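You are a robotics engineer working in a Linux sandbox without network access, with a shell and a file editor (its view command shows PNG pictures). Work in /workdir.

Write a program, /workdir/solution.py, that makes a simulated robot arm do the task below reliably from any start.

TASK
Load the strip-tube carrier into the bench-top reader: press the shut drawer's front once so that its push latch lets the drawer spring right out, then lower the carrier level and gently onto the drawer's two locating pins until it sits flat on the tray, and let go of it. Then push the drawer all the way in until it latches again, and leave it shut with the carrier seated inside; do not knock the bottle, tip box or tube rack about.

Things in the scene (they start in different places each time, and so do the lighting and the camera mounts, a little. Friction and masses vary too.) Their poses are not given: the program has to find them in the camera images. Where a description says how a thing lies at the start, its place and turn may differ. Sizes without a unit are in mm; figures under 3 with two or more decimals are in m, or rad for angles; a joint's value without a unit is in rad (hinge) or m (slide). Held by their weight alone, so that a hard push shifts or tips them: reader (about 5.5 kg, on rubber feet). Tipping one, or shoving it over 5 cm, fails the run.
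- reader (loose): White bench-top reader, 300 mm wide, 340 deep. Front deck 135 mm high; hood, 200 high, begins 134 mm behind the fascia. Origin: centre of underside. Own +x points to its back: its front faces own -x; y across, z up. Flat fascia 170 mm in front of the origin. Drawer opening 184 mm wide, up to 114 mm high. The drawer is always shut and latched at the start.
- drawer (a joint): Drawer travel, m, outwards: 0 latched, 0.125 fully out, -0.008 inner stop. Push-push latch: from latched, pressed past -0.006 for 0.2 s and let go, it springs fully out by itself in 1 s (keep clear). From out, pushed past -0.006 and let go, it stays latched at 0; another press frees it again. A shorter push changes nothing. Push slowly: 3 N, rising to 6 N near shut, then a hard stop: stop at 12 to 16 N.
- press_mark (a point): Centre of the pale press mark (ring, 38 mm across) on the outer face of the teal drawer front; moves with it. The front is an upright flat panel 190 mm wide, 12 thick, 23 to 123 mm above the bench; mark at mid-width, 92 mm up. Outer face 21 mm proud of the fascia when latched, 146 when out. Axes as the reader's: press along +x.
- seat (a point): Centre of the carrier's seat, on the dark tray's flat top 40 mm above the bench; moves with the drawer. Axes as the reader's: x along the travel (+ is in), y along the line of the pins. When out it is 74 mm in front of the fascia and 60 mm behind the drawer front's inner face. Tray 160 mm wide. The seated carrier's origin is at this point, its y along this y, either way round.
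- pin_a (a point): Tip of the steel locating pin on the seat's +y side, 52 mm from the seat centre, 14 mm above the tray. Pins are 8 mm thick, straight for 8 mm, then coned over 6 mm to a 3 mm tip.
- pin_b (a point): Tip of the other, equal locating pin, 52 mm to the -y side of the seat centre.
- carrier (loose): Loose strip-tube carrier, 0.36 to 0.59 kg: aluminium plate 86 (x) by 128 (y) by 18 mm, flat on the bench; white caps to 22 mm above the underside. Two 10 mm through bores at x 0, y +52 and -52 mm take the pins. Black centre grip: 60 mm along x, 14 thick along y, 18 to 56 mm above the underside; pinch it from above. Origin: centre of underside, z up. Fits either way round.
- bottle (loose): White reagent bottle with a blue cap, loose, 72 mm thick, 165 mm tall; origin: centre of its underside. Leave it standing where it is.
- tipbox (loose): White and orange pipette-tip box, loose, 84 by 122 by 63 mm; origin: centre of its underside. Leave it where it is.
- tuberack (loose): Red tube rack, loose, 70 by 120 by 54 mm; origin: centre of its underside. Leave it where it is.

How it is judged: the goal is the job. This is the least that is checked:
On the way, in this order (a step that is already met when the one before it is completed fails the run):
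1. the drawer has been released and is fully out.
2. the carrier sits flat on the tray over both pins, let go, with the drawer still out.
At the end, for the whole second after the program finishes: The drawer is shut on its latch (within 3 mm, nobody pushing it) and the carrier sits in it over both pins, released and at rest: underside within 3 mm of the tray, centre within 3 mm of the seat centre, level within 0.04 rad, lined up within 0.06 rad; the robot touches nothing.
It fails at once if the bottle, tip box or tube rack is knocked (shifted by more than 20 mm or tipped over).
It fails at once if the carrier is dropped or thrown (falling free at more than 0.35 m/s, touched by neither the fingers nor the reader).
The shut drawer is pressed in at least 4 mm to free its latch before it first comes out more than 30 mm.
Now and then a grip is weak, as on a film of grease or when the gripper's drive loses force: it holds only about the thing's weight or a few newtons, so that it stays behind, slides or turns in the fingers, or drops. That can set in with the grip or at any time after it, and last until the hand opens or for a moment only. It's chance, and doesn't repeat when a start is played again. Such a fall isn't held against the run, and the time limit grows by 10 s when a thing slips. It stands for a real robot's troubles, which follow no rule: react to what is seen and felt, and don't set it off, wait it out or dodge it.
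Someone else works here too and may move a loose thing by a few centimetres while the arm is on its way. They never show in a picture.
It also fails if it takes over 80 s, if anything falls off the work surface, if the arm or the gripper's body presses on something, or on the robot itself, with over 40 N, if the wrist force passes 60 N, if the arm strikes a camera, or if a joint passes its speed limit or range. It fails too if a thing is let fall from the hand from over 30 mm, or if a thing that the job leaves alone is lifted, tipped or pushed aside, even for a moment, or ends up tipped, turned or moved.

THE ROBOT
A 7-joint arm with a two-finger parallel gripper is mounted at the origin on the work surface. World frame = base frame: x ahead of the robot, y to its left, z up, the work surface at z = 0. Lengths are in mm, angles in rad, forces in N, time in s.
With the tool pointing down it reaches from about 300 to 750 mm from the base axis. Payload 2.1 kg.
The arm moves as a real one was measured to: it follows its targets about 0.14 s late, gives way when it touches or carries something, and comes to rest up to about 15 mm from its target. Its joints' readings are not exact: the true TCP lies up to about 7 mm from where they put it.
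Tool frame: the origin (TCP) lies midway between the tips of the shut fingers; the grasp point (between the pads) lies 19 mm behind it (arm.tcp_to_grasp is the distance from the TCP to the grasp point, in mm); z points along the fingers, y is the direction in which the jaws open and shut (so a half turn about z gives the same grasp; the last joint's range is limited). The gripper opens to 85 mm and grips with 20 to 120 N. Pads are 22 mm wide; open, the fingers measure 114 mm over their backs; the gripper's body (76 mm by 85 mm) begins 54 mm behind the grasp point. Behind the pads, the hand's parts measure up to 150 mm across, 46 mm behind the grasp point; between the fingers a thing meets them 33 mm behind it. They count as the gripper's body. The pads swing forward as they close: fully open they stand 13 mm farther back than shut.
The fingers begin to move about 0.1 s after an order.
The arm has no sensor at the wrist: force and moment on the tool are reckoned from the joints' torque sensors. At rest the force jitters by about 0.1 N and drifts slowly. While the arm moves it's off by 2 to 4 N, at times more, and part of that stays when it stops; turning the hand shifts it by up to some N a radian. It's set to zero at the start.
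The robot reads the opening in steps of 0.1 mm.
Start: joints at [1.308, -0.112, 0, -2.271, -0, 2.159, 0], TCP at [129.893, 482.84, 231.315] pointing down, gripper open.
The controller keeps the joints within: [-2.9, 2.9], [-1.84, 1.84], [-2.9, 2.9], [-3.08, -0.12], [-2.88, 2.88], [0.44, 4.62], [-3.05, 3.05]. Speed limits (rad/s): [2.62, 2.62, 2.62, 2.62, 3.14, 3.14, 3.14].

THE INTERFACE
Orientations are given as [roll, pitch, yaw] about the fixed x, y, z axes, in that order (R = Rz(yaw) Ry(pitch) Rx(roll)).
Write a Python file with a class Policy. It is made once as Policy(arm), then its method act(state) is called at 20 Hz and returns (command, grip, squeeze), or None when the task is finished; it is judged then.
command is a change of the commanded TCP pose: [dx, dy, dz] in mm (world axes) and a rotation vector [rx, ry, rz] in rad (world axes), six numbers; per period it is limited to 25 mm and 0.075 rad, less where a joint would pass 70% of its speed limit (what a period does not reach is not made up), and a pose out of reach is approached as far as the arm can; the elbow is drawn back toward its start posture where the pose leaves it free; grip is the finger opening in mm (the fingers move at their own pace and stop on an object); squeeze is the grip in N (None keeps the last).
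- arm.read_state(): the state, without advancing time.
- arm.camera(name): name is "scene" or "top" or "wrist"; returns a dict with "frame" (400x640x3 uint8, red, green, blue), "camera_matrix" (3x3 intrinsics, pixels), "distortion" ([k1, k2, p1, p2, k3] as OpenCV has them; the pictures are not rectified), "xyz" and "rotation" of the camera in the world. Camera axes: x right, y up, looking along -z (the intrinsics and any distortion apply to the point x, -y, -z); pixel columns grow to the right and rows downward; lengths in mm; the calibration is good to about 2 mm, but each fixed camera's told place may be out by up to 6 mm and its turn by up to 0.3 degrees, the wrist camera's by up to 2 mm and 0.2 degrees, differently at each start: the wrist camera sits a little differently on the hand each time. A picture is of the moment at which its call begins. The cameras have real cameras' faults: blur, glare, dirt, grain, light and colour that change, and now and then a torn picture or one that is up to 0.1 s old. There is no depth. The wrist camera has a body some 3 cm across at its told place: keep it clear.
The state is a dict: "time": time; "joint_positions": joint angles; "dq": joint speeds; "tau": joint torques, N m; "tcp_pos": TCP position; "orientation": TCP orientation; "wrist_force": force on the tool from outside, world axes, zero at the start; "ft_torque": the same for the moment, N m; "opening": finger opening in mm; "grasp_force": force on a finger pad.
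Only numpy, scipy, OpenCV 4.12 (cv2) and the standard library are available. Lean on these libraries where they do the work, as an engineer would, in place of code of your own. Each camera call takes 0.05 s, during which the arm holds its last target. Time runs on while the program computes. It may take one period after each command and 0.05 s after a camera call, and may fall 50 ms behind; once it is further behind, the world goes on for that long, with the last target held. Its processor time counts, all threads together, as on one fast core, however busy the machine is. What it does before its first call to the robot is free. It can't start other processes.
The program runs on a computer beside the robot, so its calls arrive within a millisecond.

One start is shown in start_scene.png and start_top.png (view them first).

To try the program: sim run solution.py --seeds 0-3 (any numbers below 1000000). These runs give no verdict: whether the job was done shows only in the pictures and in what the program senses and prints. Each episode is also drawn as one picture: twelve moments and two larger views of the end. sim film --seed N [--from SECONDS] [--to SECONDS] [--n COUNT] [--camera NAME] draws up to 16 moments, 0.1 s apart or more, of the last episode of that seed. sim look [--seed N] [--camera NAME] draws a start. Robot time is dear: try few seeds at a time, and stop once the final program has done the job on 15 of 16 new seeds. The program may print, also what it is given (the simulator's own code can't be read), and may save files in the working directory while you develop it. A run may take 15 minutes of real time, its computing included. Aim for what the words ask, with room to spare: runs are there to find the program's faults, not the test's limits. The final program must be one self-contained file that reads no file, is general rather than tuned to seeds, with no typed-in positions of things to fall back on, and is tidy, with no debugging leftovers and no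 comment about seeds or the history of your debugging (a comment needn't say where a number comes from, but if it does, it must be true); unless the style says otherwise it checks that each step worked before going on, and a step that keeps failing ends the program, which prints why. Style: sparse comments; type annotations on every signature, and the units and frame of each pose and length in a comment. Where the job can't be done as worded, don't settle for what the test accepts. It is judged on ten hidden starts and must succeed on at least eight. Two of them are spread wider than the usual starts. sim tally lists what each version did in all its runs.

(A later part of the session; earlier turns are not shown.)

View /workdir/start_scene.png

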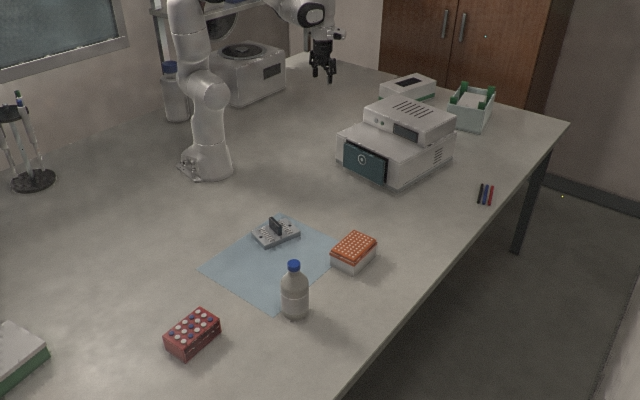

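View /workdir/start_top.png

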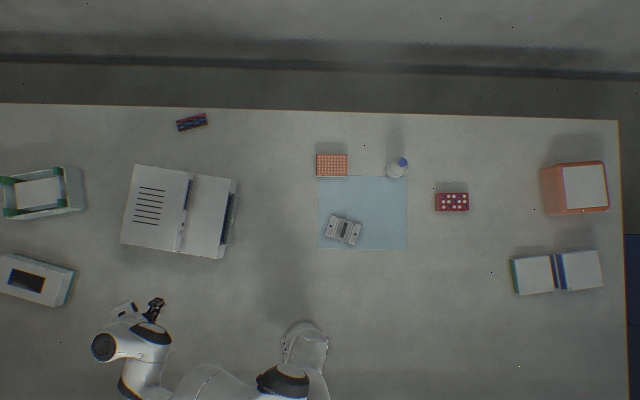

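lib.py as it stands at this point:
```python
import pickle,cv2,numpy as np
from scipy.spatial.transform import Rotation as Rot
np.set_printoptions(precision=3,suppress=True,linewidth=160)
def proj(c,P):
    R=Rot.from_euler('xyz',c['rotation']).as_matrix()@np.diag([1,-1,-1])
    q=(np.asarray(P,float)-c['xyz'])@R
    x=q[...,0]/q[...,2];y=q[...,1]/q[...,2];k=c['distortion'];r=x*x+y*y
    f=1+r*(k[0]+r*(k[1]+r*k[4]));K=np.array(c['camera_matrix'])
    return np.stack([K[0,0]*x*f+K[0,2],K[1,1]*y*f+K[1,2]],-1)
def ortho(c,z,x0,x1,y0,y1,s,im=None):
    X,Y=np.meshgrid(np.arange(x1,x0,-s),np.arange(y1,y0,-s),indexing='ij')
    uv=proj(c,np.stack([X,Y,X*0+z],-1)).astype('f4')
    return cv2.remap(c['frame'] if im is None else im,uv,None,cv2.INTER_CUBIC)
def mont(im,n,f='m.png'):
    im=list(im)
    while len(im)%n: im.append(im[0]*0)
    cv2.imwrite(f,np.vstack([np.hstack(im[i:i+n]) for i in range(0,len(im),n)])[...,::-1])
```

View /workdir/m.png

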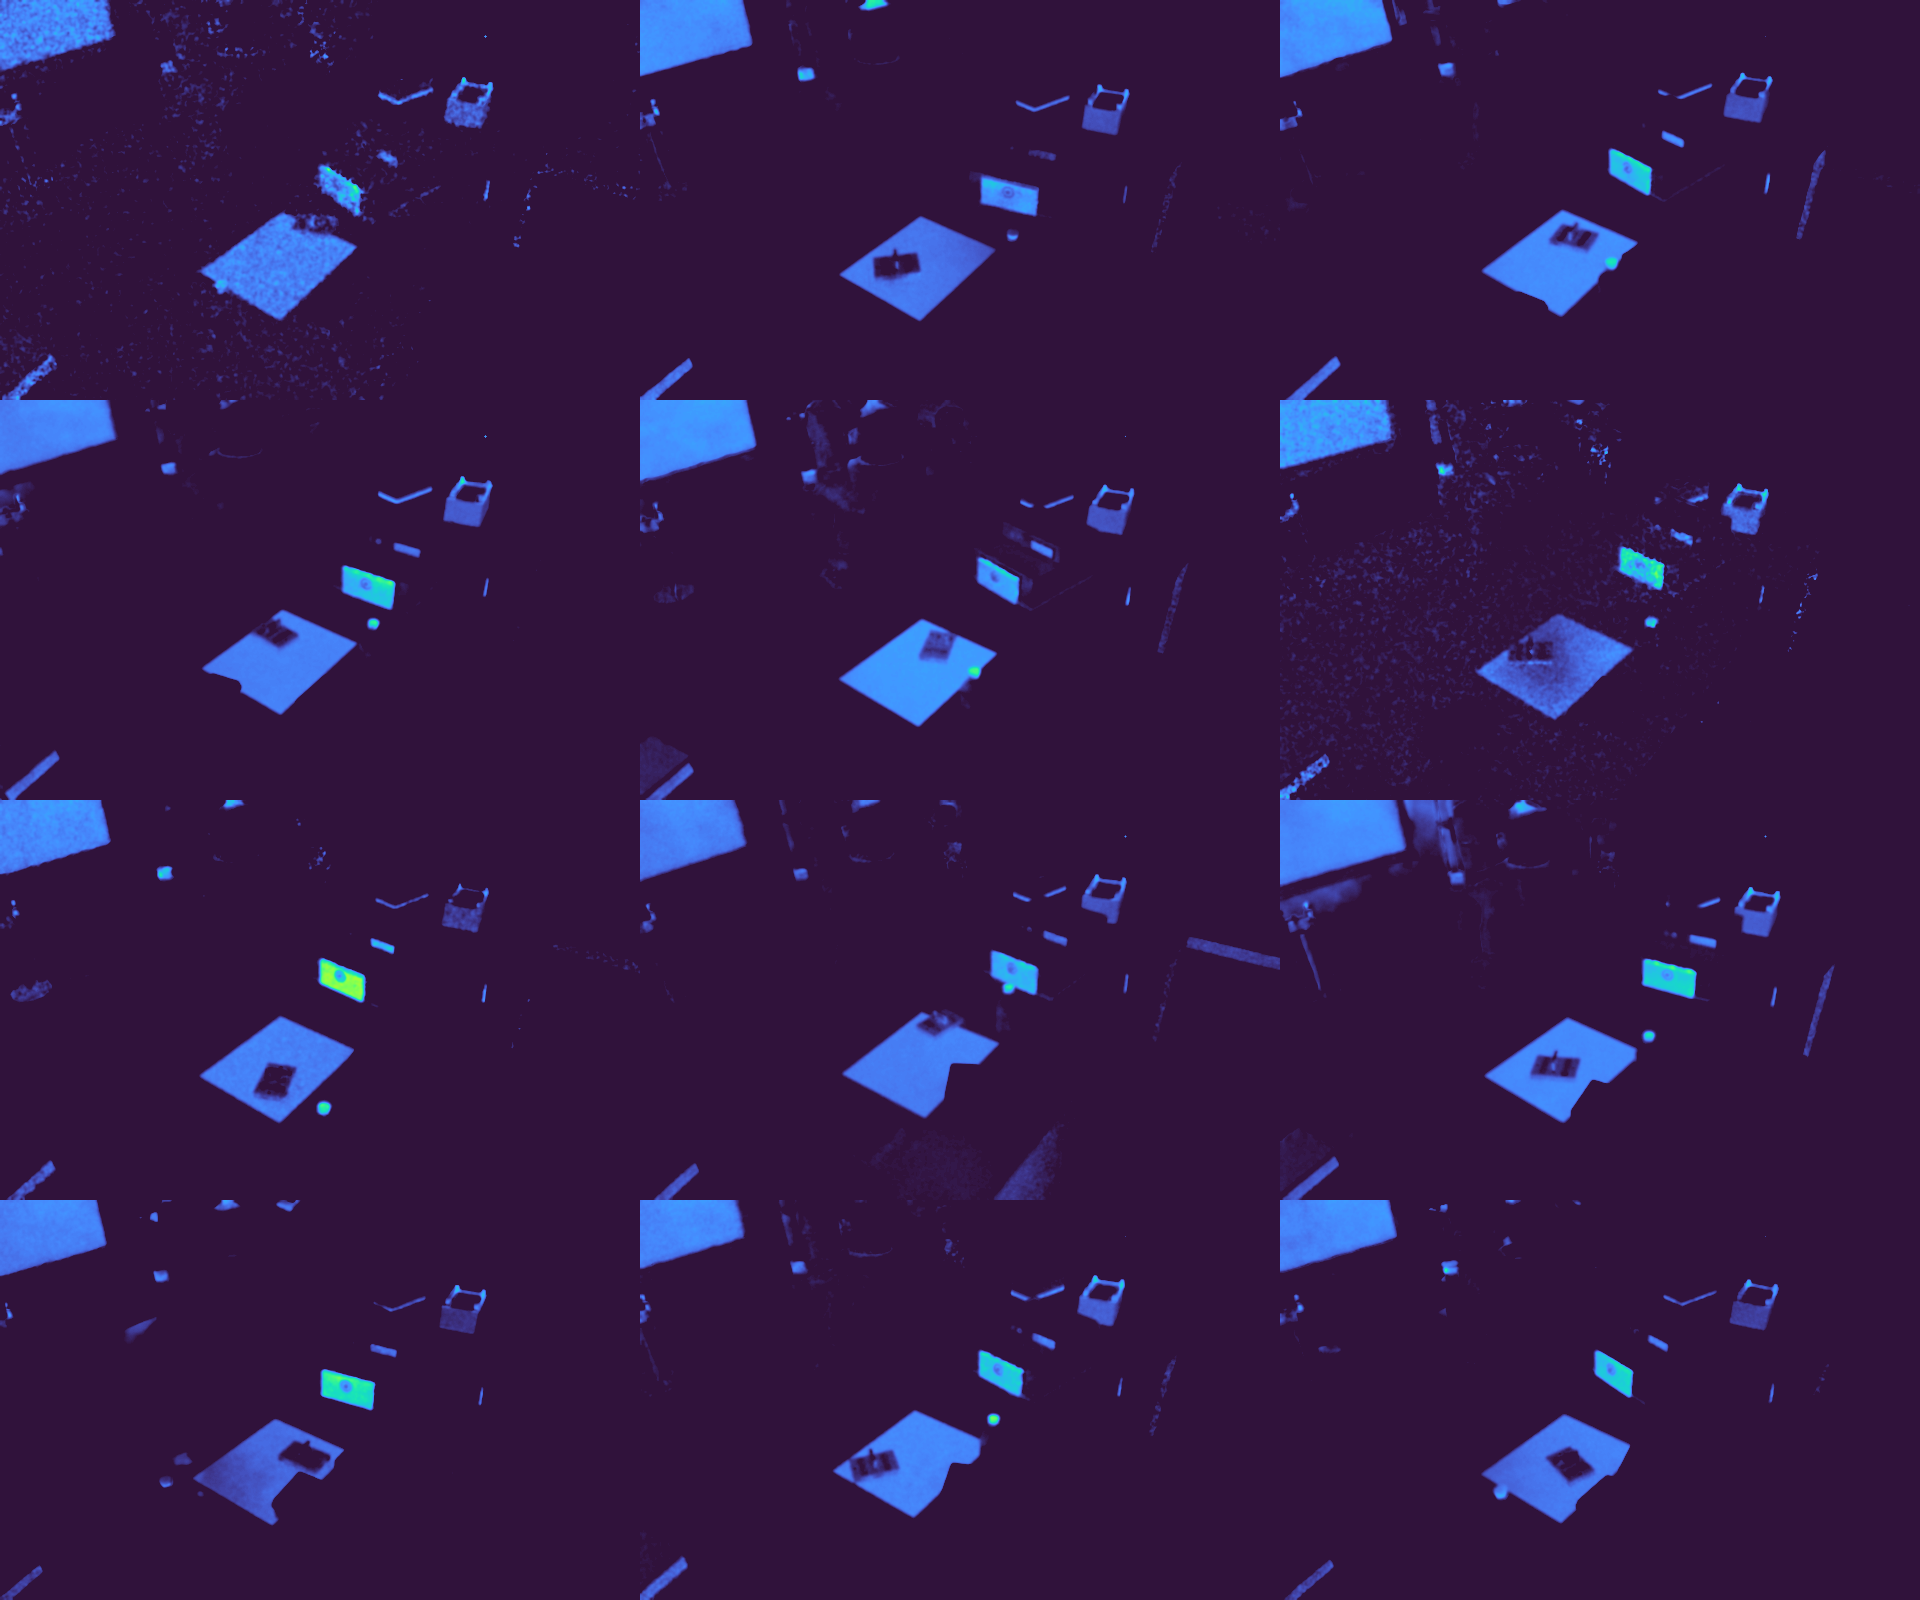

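```bash
cd /workdir; cat > a_geo.py <<'E'
"""Loads the strip-tube carrier into the bench-top reader.

Units: mm, rad, N, s. A pose is a 4x4 matrix, in the world frame unless said otherwise.
The "front" frame has the reader's axes and lies on the bench below the press mark.
"""
from __future__ import annotations

from typing import Any, Callable, Generator

import cv2
import numpy as np
from scipy import ndimage, optimize
from scipy.spatial.transform import Rotation

cv2.setNumThreads(1)

Array = np.ndarray


def pose(x: float = 0, y: float = 0, z: float = 0, yaw: float = 0, pitch: float = 0, roll: float = 0) -> Array:
    # mm and rad, parent frame
    out = np.eye(4)
    out[:3, :3] = Rotation.from_euler("xyz", [roll, pitch, yaw]).as_matrix()
    out[:3, 3] = x, y, z
    return out


def apply(frame: Array, points: Any) -> Array:
    # points: mm in the frame; result: mm in its parent
    return np.asarray(points, float) @ frame[:3, :3].T + frame[:3, 3]


def scatter(planar: Array, points: Array) -> Array:
    # planar: 3 x n (x mm, y mm, yaw rad), world; points: m x 3 mm, own frame; result: n x m x 3 mm, world
    x, y, yaw = planar.reshape(3, -1, 1)
    c, s = np.cos(yaw), np.sin(yaw)
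    px, py, pz = points.T
    return np.stack([x + c * px - s * py, y + s * px + c * py, 0 * x + pz], -1)


def yaw_of(frame: Array) -> float:
    # rad about the parent's z
    return float(np.arctan2(-frame[0, 1], frame[1, 1]))


def grid(xs: Any, ys: Any, zs: Any) -> Array:
    return np.stack(np.meshgrid(xs, ys, zs, indexing="ij"), -1).reshape(-1, 3).astype(float)


class Shot:
    """The median of a few pictures from a camera at rest."""

    def __init__(self, pictures: list[dict]) -> None:
        last = pictures[-1]
        self.rgb = np.median([p["frame"] for p in pictures], axis=0).astype(np.float32)
        self.grey = self.rgb.mean(2)
        self.matrix = np.array(last["camera_matrix"], float)
        self.distortion = np.array(last["distortion"], float)
        # camera pose, mm, world, with OpenCV's axes
        self.pose = pose(*last["xyz"], *last["rotation"][::-1]) @ pose(roll=np.pi)

    def project(self, points: Array) -> Array:
        # mm, world -> pixels; cv2.projectPoints is too slow for the searches, as it also builds Jacobians
        local = apply(np.linalg.inv(self.pose), points)
        depth = np.maximum(local[..., 2], 1.0)
        x, y = np.clip(local[..., 0] / depth, -1, 1), np.clip(local[..., 1] / depth, -1, 1)
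        k1, k2, p1, p2, k3 = self.distortion
        r = x * x + y * y
        gain = 1 + r * (k1 + r * (k2 + r * k3)) + 2 * (p1 * y + p2 * x)
        return np.stack([x * gain + p2 * r, y * gain + p1 * r], -1) * self.matrix.diagonal()[:2] + self.matrix[:2, 2]

    def on_plane(self, pixels: Any, height: float) -> Array:
        # pixels -> n x 3 mm, world, at the height in mm above the bench
        flat = cv2.undistortPoints(np.array(pixels, float).reshape(-1, 1, 2), self.matrix, self.distortion)[:, 0]
        rays = np.c_[flat, np.ones(len(flat))] @ self.pose[:3, :3].T
        return self.pose[:3, 3] + rays * (height - self.pose[2, 3]) / rays[:, 2:]

    def sample(self, image: Array, points: Array) -> Array:
        # points: n x m x 3 mm, world
        pixels = self.project(points).astype(np.float32)
        return cv2.remap(image, pixels, None, cv2.INTER_LINEAR, borderMode=cv2.BORDER_REPLICATE)

    def tints(self) -> Array:
        """Red, green and blue planes with the bench's colour and the brightness divided out."""
        balanced = cv2.GaussianBlur(self.rgb / np.median(self.rgb[150:350:4, 50:450:4], axis=(0, 1)), (0, 0), 1.0)
        return np.moveaxis(balanced, 2, 0) / (balanced.mean(2) + 0.1)


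def best_planar(score: Callable[[Array], Array], start: Array, reach: Any) -> tuple[Array, float]:
    # start and reach: x mm, y mm, yaw rad, world
    found = optimize.differential_evolution(
        lambda planar: -score(planar), list(zip(start - reach, start + reach)), x0=start, popsize=12,
        maxiter=35, tol=1e-3, polish=False, vectorized=True, updating="deferred", rng=0)
    return found.x, float(-found.fun)


E
cat > b_front.py <<'E'
def panel_outline(margin: float) -> Array:
    # mm, front frame: the sides and the lower edge of the face, then its upper edge, grown by the margin
    across, up = np.linspace(-85, 85, 18), np.linspace(32, 114, 9)
    return np.r_[grid(0, [-95 - margin, 95 + margin], up), grid(0, across, 23 - margin), grid(12, across, 123 + margin)]


def mark_circle(radius: float) -> Array:
    # mm, front frame
    turn = np.linspace(0, 2 * np.pi, 16, endpoint=False)
    return np.c_[0 * turn, radius * np.cos(turn), 92 + radius * np.sin(turn)]


def find_front(shot: Shot, near: Array | None = None) -> Array | None:
    """Pose of the drawer front (mm, world), from its teal outline and the pale ring."""
    red, green, blue = shot.tints()
    teal = np.minimum(green, blue) - red
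    light = np.log(cv2.GaussianBlur(shot.grey, (0, 0), 0.7) + 8)
    points = np.r_[panel_outline(-4), panel_outline(4), mark_circle(17.5), mark_circle(25)]
    n = len(panel_outline(0))

    def score(planar: Array) -> Array:
        both = shot.sample(maps, scatter(planar, points))
        step = both[:, :n] - both[:, n:2 * n]
        ring = both[:, -32:-16, 1] - both[:, -16:, 1]
        return (np.tanh(step[..., 0] / 0.12).mean(1) + 0.5 * np.tanh(-step[..., 1] / 0.4).mean(1)
                + 0.5 * np.tanh(ring / 0.3).mean(1))

    maps = np.dstack([teal, light])
    if near is not None:
        fits = [best_planar(score, np.r_[near[:2, 3], yaw_of(near)], [35, 35, 0.15])]
    else:
        dark = shot.grey < 0.85 * cv2.blur(shot.grey, (91, 91))
        mask = cv2.morphologyEx(((teal > 0.06) & dark).astype(np.uint8), cv2.MORPH_OPEN, np.ones((3, 3)))
        _, _, stats, centres = cv2.connectedComponentsWithStats(mask)
        fits = []
        for centre in centres[1:][stats[1:, cv2.CC_STAT_AREA] > 250]:
            spot = shot.on_plane(centre, 73)[0, :2]
            away = spot - shot.pose[:2, 3]
            if 250 < np.linalg.norm(spot) < 900:
                rough, _ = best_planar(score, np.r_[spot, np.arctan2(away[1], away[0])], [35, 35, 1.3])
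                fits.append(best_planar(score, rough, [10, 10, 0.15]))
    planar, quality = max(fits, key=lambda fit: fit[1], default=(None, 0.0))
    print('front',[(f[0].round(2),round(f[1],2)) for f in fits]) #DBG
    return pose(planar[0], planar[1], 0, planar[2]) if quality > 0.45 else None


E
cat > t1.py <<'E'
from lib import *
import time
exec(open('a_geo.py').read()+open('b_front.py').read())
o=[]
for i in range(12):
    d=pickle.load(open(f'data/start_{i}.pkl','rb'));t=time.time();s=Shot(d['scene']);F=find_front(s);print(time.time()-t)
    for s in (s,Shot(d['top'])):
        uv=s.project(apply(F,[[0,-95,23],[0,95,23],[0,95,123],[0,-95,123]]));c=uv.mean(0).astype(int)-40
        im=cv2.resize(s.rgb[c[1]:c[1]+80,c[0]:c[0]+80].astype('u1'),None,fx=4,fy=4,interpolation=cv2.INTER_CUBIC)
        cv2.polylines(im,[((uv-c+.5)*4).astype(int)],True,(255,0,0));o.append(im)
mont(o,6)
E
python3 t1.py
```

View /workdir/m.png

```text
front [(array([482.  , 107.9 ,   1.34]), 0.52)]
0.0930783748626709
front [(array([591.52, 130.77,   2.  ]), 0.59)]
0.06490087509155273
front [(array([466.45, 195.95,   1.37]), 0.81)]
0.06866931915283203
front [(array([579.98, 137.94,   1.64]), 0.87)]
0.07127761840820312
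front [(array([475.25, 215.19,   1.36]), 0.62)]
0.0687255859375
front [(array([471.66, 269.67,   1.47]), 0.83)]
0.09236264228820801
front [(array([455.74, 166.33,   1.51]), 1.14), (array([ 676.05, -300.4 ,    2.51]), 0.24)]
0.11702656745910645
front [(array([537.94, 241.59,   1.42]), 0.68)]
0.07601428031921387
front [(array([571.29, 255.34,   1.73]), 0.97)]
0.07266378402709961
front [(array([505.52, 158.07,   1.71]), 0.99)]
0.07016539573669434
front [(array([523.26, 223.2 ,   1.4 ]), 0.79)]
0.07623720169067383
front [(array([395.59, 158.85,   1.35]), 0.84)]
0.07204294204711914
```

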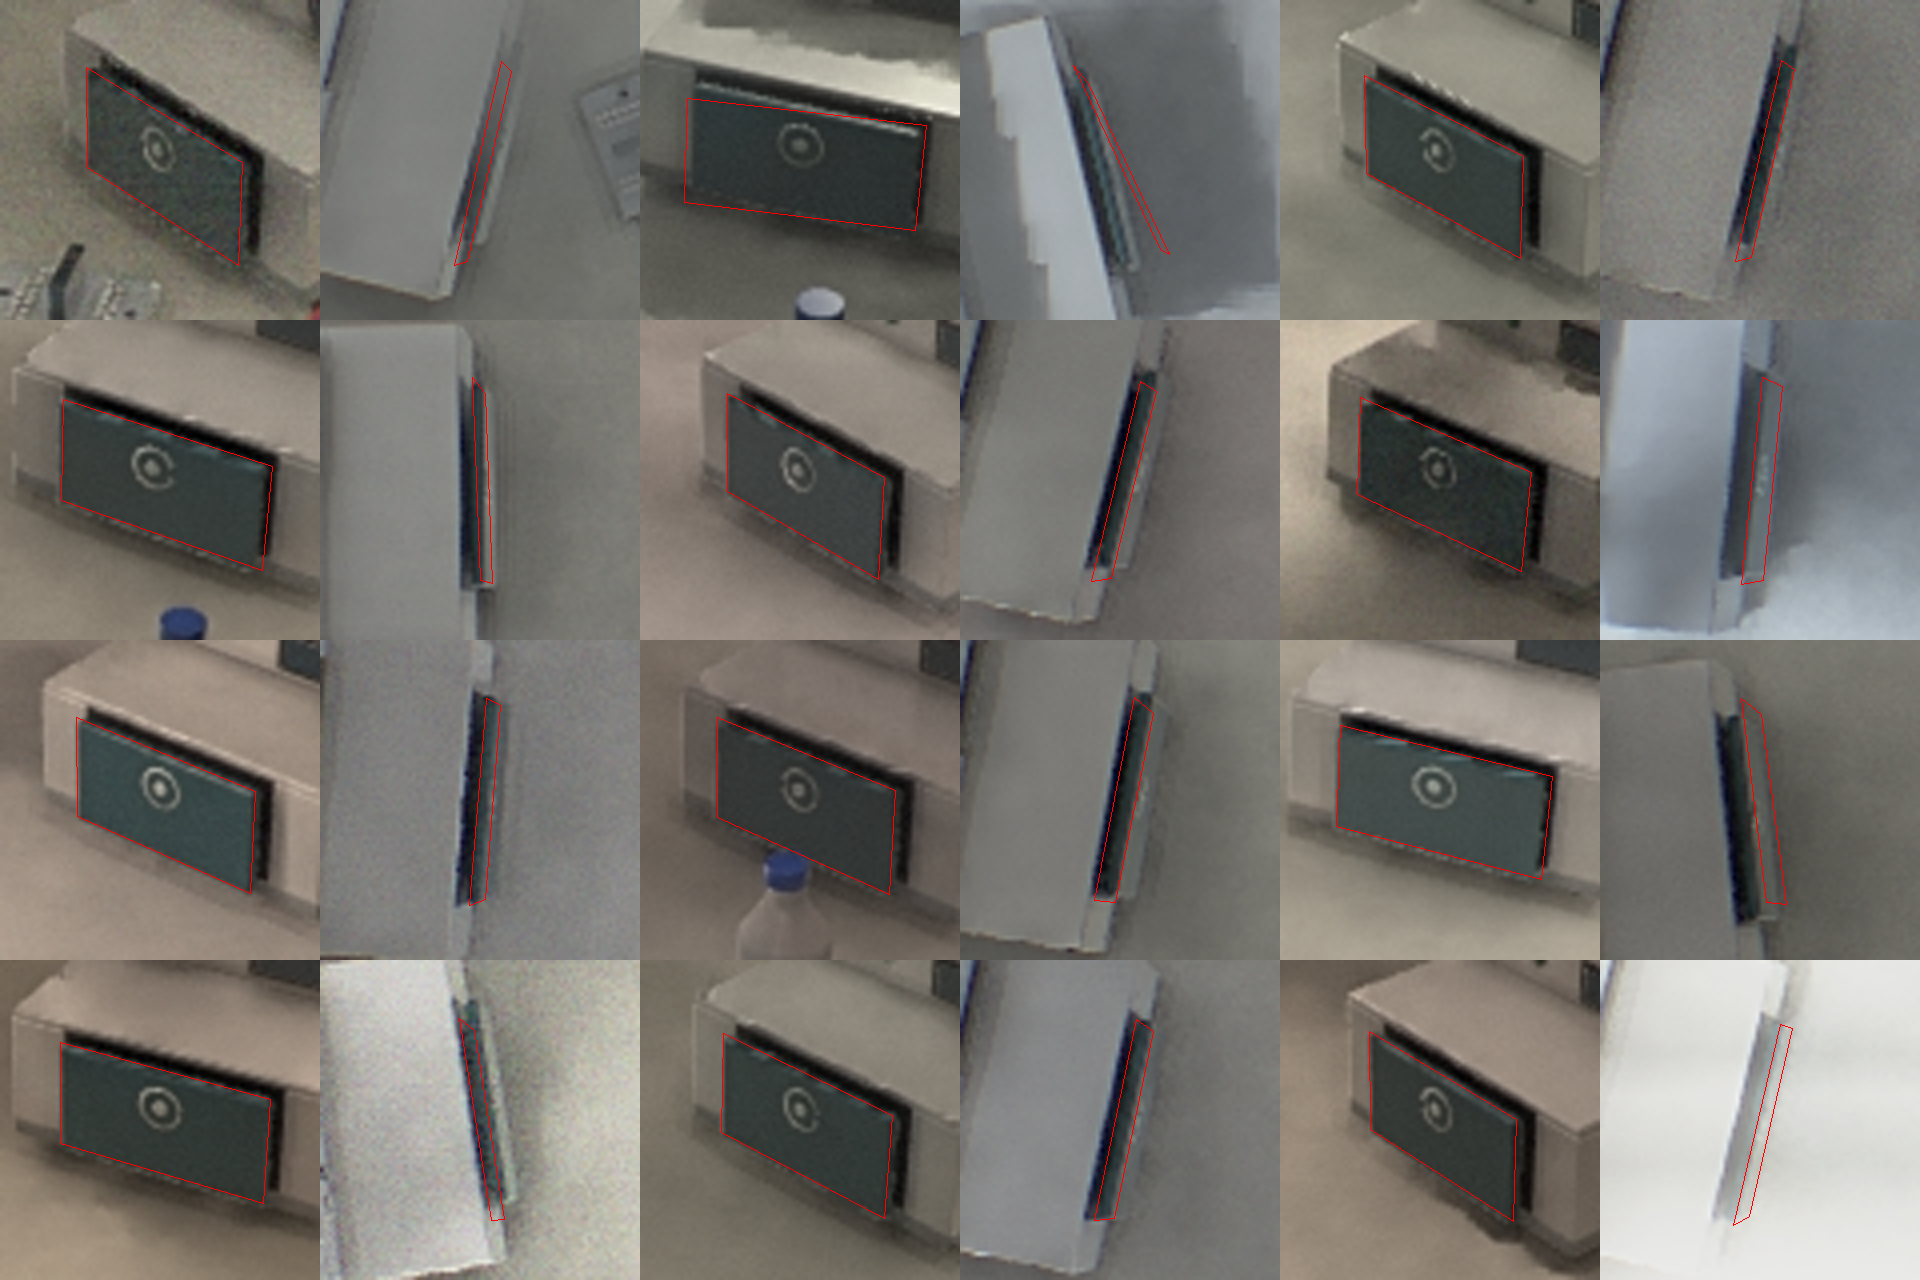

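```bash
cd /workdir; cat > pb.py <<'E'
import pickle
np.set_printoptions(precision=2,suppress=True)
DOWN=pose(roll=np.pi)
class Policy:
    def __init__(s,arm):
        s.arm=arm;s.g=s.run();s.grip=85;s.sq=60;s.log=[];s.shots={};s.cmd=None;s.tag=''
    def act(s,st):
        s.st=st;s.tcp=pose(*st['tcp_pos'],*st['orientation'][::-1])
        if s.cmd is None:s.cmd=s.tcp.copy()
        try:T=next(s.g)
        except StopIteration:
            pickle.dump((s.log,s.shots),open(f'data/p1_{s.id}.pkl','wb'));return None
        d=np.r_[T[:3,3]-s.cmd[:3,3],Rotation.from_matrix(T[:3,:3]@s.cmd[:3,:3].T).as_rotvec()]
        s.cmd=T.copy();s.log.append((s.tag,st,T.copy()))
        return d,s.grip,s.sq
    def move(s,T,v=300,w=1.0):
        A=s.cmd.copy();d=T[:3,3]-A[:3,3];r=Rotation.from_matrix(T[:3,:3]@A[:3,:3].T).as_rotvec()
        n=int(max(np.linalg.norm(d)/v*1.5,np.linalg.norm(r)/w*1.5,.4)*20)+1
        for i in range(1,n+1):
            u=i/n;u=u*u*(3-2*u);B=A.copy();B[:3,3]+=u*d;B[:3,:3]=Rotation.from_rotvec(u*r).as_matrix()@A[:3,:3];yield B
    def wait(s,t):
        for i in range(int(t*20)):yield s.cmd
    def snap(s,n):
        yield from s.wait(.6)
        s.shots[n]=dict(wrist=[s.arm.camera('wrist') for i in range(3)],scene=[s.arm.camera('scene')],st=s.st)
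        print(n,s.st['time'],'err',s.tcp[:3,3]-s.cmd[:3,3],Rotation.from_matrix(s.tcp[:3,:3]@s.cmd[:3,:3].T).as_rotvec()*1000,s.st['wrist_force'],s.st['opening'],s.st['grasp_force'])
    def run(s):
        sc=[s.arm.camera('scene') for i in range(3)]
        s.id=3 if abs(sc[0]['xyz'][0]-1295.847)<.01 else 9
        C=pose(434,-170,0,1.53) if s.id==3 else pose(577,-147,0,1.6)
        F=find_front(Shot(sc))
        yield from s.move(pose(0,0,60)@s.cmd)
        yield from s.move(pose(330,200,290,1.4)@DOWN)
        s.grip=0
        yield from s.move(F@pose(-70,0,170,pitch=-.3)@DOWN);yield from s.snap('front')
        F2=find_front(Shot(s.shots['front']['wrist']),F)
        if F2 is not None:F=F2
        s.shots['F']=F
        yield from s.move(F@pose(-40,0,95,pitch=-.3)@DOWN);yield from s.snap('pre')
        f0=s.st['wrist_force'];s.tag='press'
        for i in range(90):
            yield F@pose(-40+i,0,95,pitch=-.3)@DOWN
            if -(s.st['wrist_force']-f0)@F[:3,0]>12:break
        yield from s.wait(.5);s.tag='back'
        yield from s.move(F@pose(-160,0,170,pitch=-.3)@DOWN,400);s.tag='';yield from s.snap('open')
        s.grip=85
        yield from s.move(F@pose(-53,0,170)@DOWN);yield from s.snap('seat')
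        yield from s.move(F@pose(-53,0,100)@DOWN);yield from s.snap('seatlow')
        yield from s.move(F@pose(-53,0,180)@DOWN)
        yield from s.move(C@pose(0,0,180)@DOWN);yield from s.snap('car')
        yield from s.move(C@pose(0,0,100)@DOWN);yield from s.snap('carlow')
        e=s.cmd[:3,3]-s.tcp[:3,3]
        yield from s.move(pose(*e)@C@pose(0,0,34)@DOWN,100);yield from s.snap('pregrasp')
        s.grip=0;s.tag='grasp';yield from s.wait(1);yield from s.snap('grasp');s.tag='lift'
        yield from s.move(C@pose(0,0,190)@DOWN);yield from s.snap('lift');s.tag=''
        yield from s.move(F@pose(-15,0,190)@DOWN);yield from s.snap('hover')
        s.tag='creep'
        for ax in range(3):
            for sg in(1,-1):
                for i in range(24):yield pose(*(np.eye(3)[ax]*.5*sg))@s.cmd
E
cat a_geo.py b_front.py pb.py > p1.py; sim run p1.py --seeds 3; sim run p1.py --seeds 9
python3 -c "
from lib import *
for i,f in((3,'m.png'),(9,'m2.png')):
    L,S=pickle.load(open(f'data/p1_{i}.pkl','rb'));mont([v['wrist'][0]['frame'] for k,v in S.items() if k!='F']+[cv2.resize(S['car']['scene'][0]['frame'][80:280,180:500],None,fx=2,fy=2)],3,f)"
```

View /workdir/m.png

View /workdir/m2.png

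```text
seed 3: ran (33.61 s, 0.06 s of it while the program computed)
  peaks (forces smoothed over 0.04 s; joint_speed as a share of its limit): {'wrist_N': 11.66, 'joint_speed': 0.45}; upsets: ['carrier was moved 25 mm at 5.7 s']
  printed:
    front [(array([580.06, 137.89,   1.64]), 0.86)]
    front 4.6083 err [-1.77  1.71 -6.21] [-6.17  0.58 -6.87] [-2.36 -1.92  0.25] 0.0 0.0
    front [(array([572.58, 146.97,   1.62]), 0.86)]
    pre 5.8583 err [-1.37 -1.08 -9.27] [-7.69  6.48 12.69] [ 0.58 -0.27 -0.73] 0.0 0.0
    open 10.6583 err [ 2.07  3.48 -2.82] [ 7.03 -5.43 -5.37] [-1.33 -1.23 -1.49] 0.0 0.0
    seat 12.0083 err [ 5.27  4.55 -6.46] [11.1  12.53 -2.13] [-0.27  1.52 -2.25] 84.94200000000001 0.0
    seatlow 13.2583 err [-2.37  2.38 -6.79] [11.54 12.09 -3.77] [-1.24  0.13 -1.68] 84.94200000000001 0.0
    car 16.0083 err [ 5.65  2.54 -5.06] [ 10.25  14.55 -10.4 ] [ 1.56 -1.68 -1.34] 84.94200000000001 0.0
    carlow 17.2583 err [-3.12  1.64 -5.4 ] [-9.95 14.87 -3.38] [-0.28  0.83 -0.24] 84.94200000000001 0.0
    pregrasp 19.0083 err [-3.7   2.55 -0.84] [-8.26 11.21 -2.8 ] [ 0.27 -1.12 -1.1 ] 84.94200000000001 0.0
    grasp 20.8083 err [-3.09  2.26 -0.76] [-4.58  7.72 -4.93] [-1.22  0.25  3.04] 12.463000000000001 60.37829848006368
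    lift 22.4083 err [-0.22  5.21 -9.6 ] [13.49  6.   -3.84] [ 0.52 -0.65 -6.6 ] 12.463000000000001 58.84594012051821
    hover 24.9083 err [ -6.65  -1.5  -14.24] [10.09 10.8   7.38] [-1.24  0.13 -7.67] 12.463000000000001 58.76724609173834
seed 3 drawn, picture: /workdir/pics/film_13_3.png
1 run
seed 9: ran (32.85 s)
  peaks (forces smoothed over 0.04 s; joint_speed as a share of its limit): {'wrist_N': 12.51, 'joint_speed': 0.51}; upsets: ['carrier was moved 22 mm at 14.7 s']
  printed:
    front [(array([505.36, 158.16,   1.71]), 0.99)]
    front 4.2 err [-2.38 -0.66 -5.21] [-17.81  -1.74  -5.52] [-0.37  0.57 -1.98] 0.0 0.0
    front [(array([515.99, 147.02,   1.72]), 1.23)]
    pre 5.45 err [-2.72 -0.38 -6.57] [-13.28  11.07  -7.29] [-0.68  0.05 -1.66] 0.0 0.0
    open 10.5 err [ 1.97  4.53 -3.14] [ 6.76 -5.46 -4.04] [-0.41 -0.66 -1.93] 0.0 0.0
    seat 11.85 err [ 4.37  4.98 -5.55] [11.32 16.53 -1.27] [-1.33  1.35 -2.15] 84.94200000000001 0.0
    seatlow 13.1 err [-2.9   2.16 -6.26] [10.74 12.68 -1.99] [-0.75 -0.51  0.08] 84.94200000000001 0.0
    car 15.6 err [-3.43  1.33 -2.81] [-17.03  -2.79  -0.59] [-0.26 -0.62 -1.18] 84.94200000000001 0.0
    carlow 16.85 err [-1.69 -0.1  -8.18] [-15.5   14.47  -1.69] [-1.13 -0.45 -1.47] 84.94200000000001 0.0
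    pregrasp 18.55 err [-2.55  1.25 -2.38] [-9.95 11.17 -0.32] [0.03 0.38 0.33] 84.94200000000001 0.0
    grasp 20.35 err [-2.11  0.83 -2.21] [-4.28  8.17 -3.61] [-1.48  0.04  2.82] 12.584 62.554028034210205
    lift 21.9 err [ -0.37   4.65 -10.88] [11.03  7.54 -2.97] [-0.32  1.1  -6.47] 12.584 61.30130052566528
    hover 24.15 err [  1.46   2.54 -15.18] [14.82 31.68  6.3 ] [-0.83 -0.55 -5.66] 12.584 61.36652112007141
seed 9 drawn, picture: /workdir/pics/film_14_9.png
1 run
```

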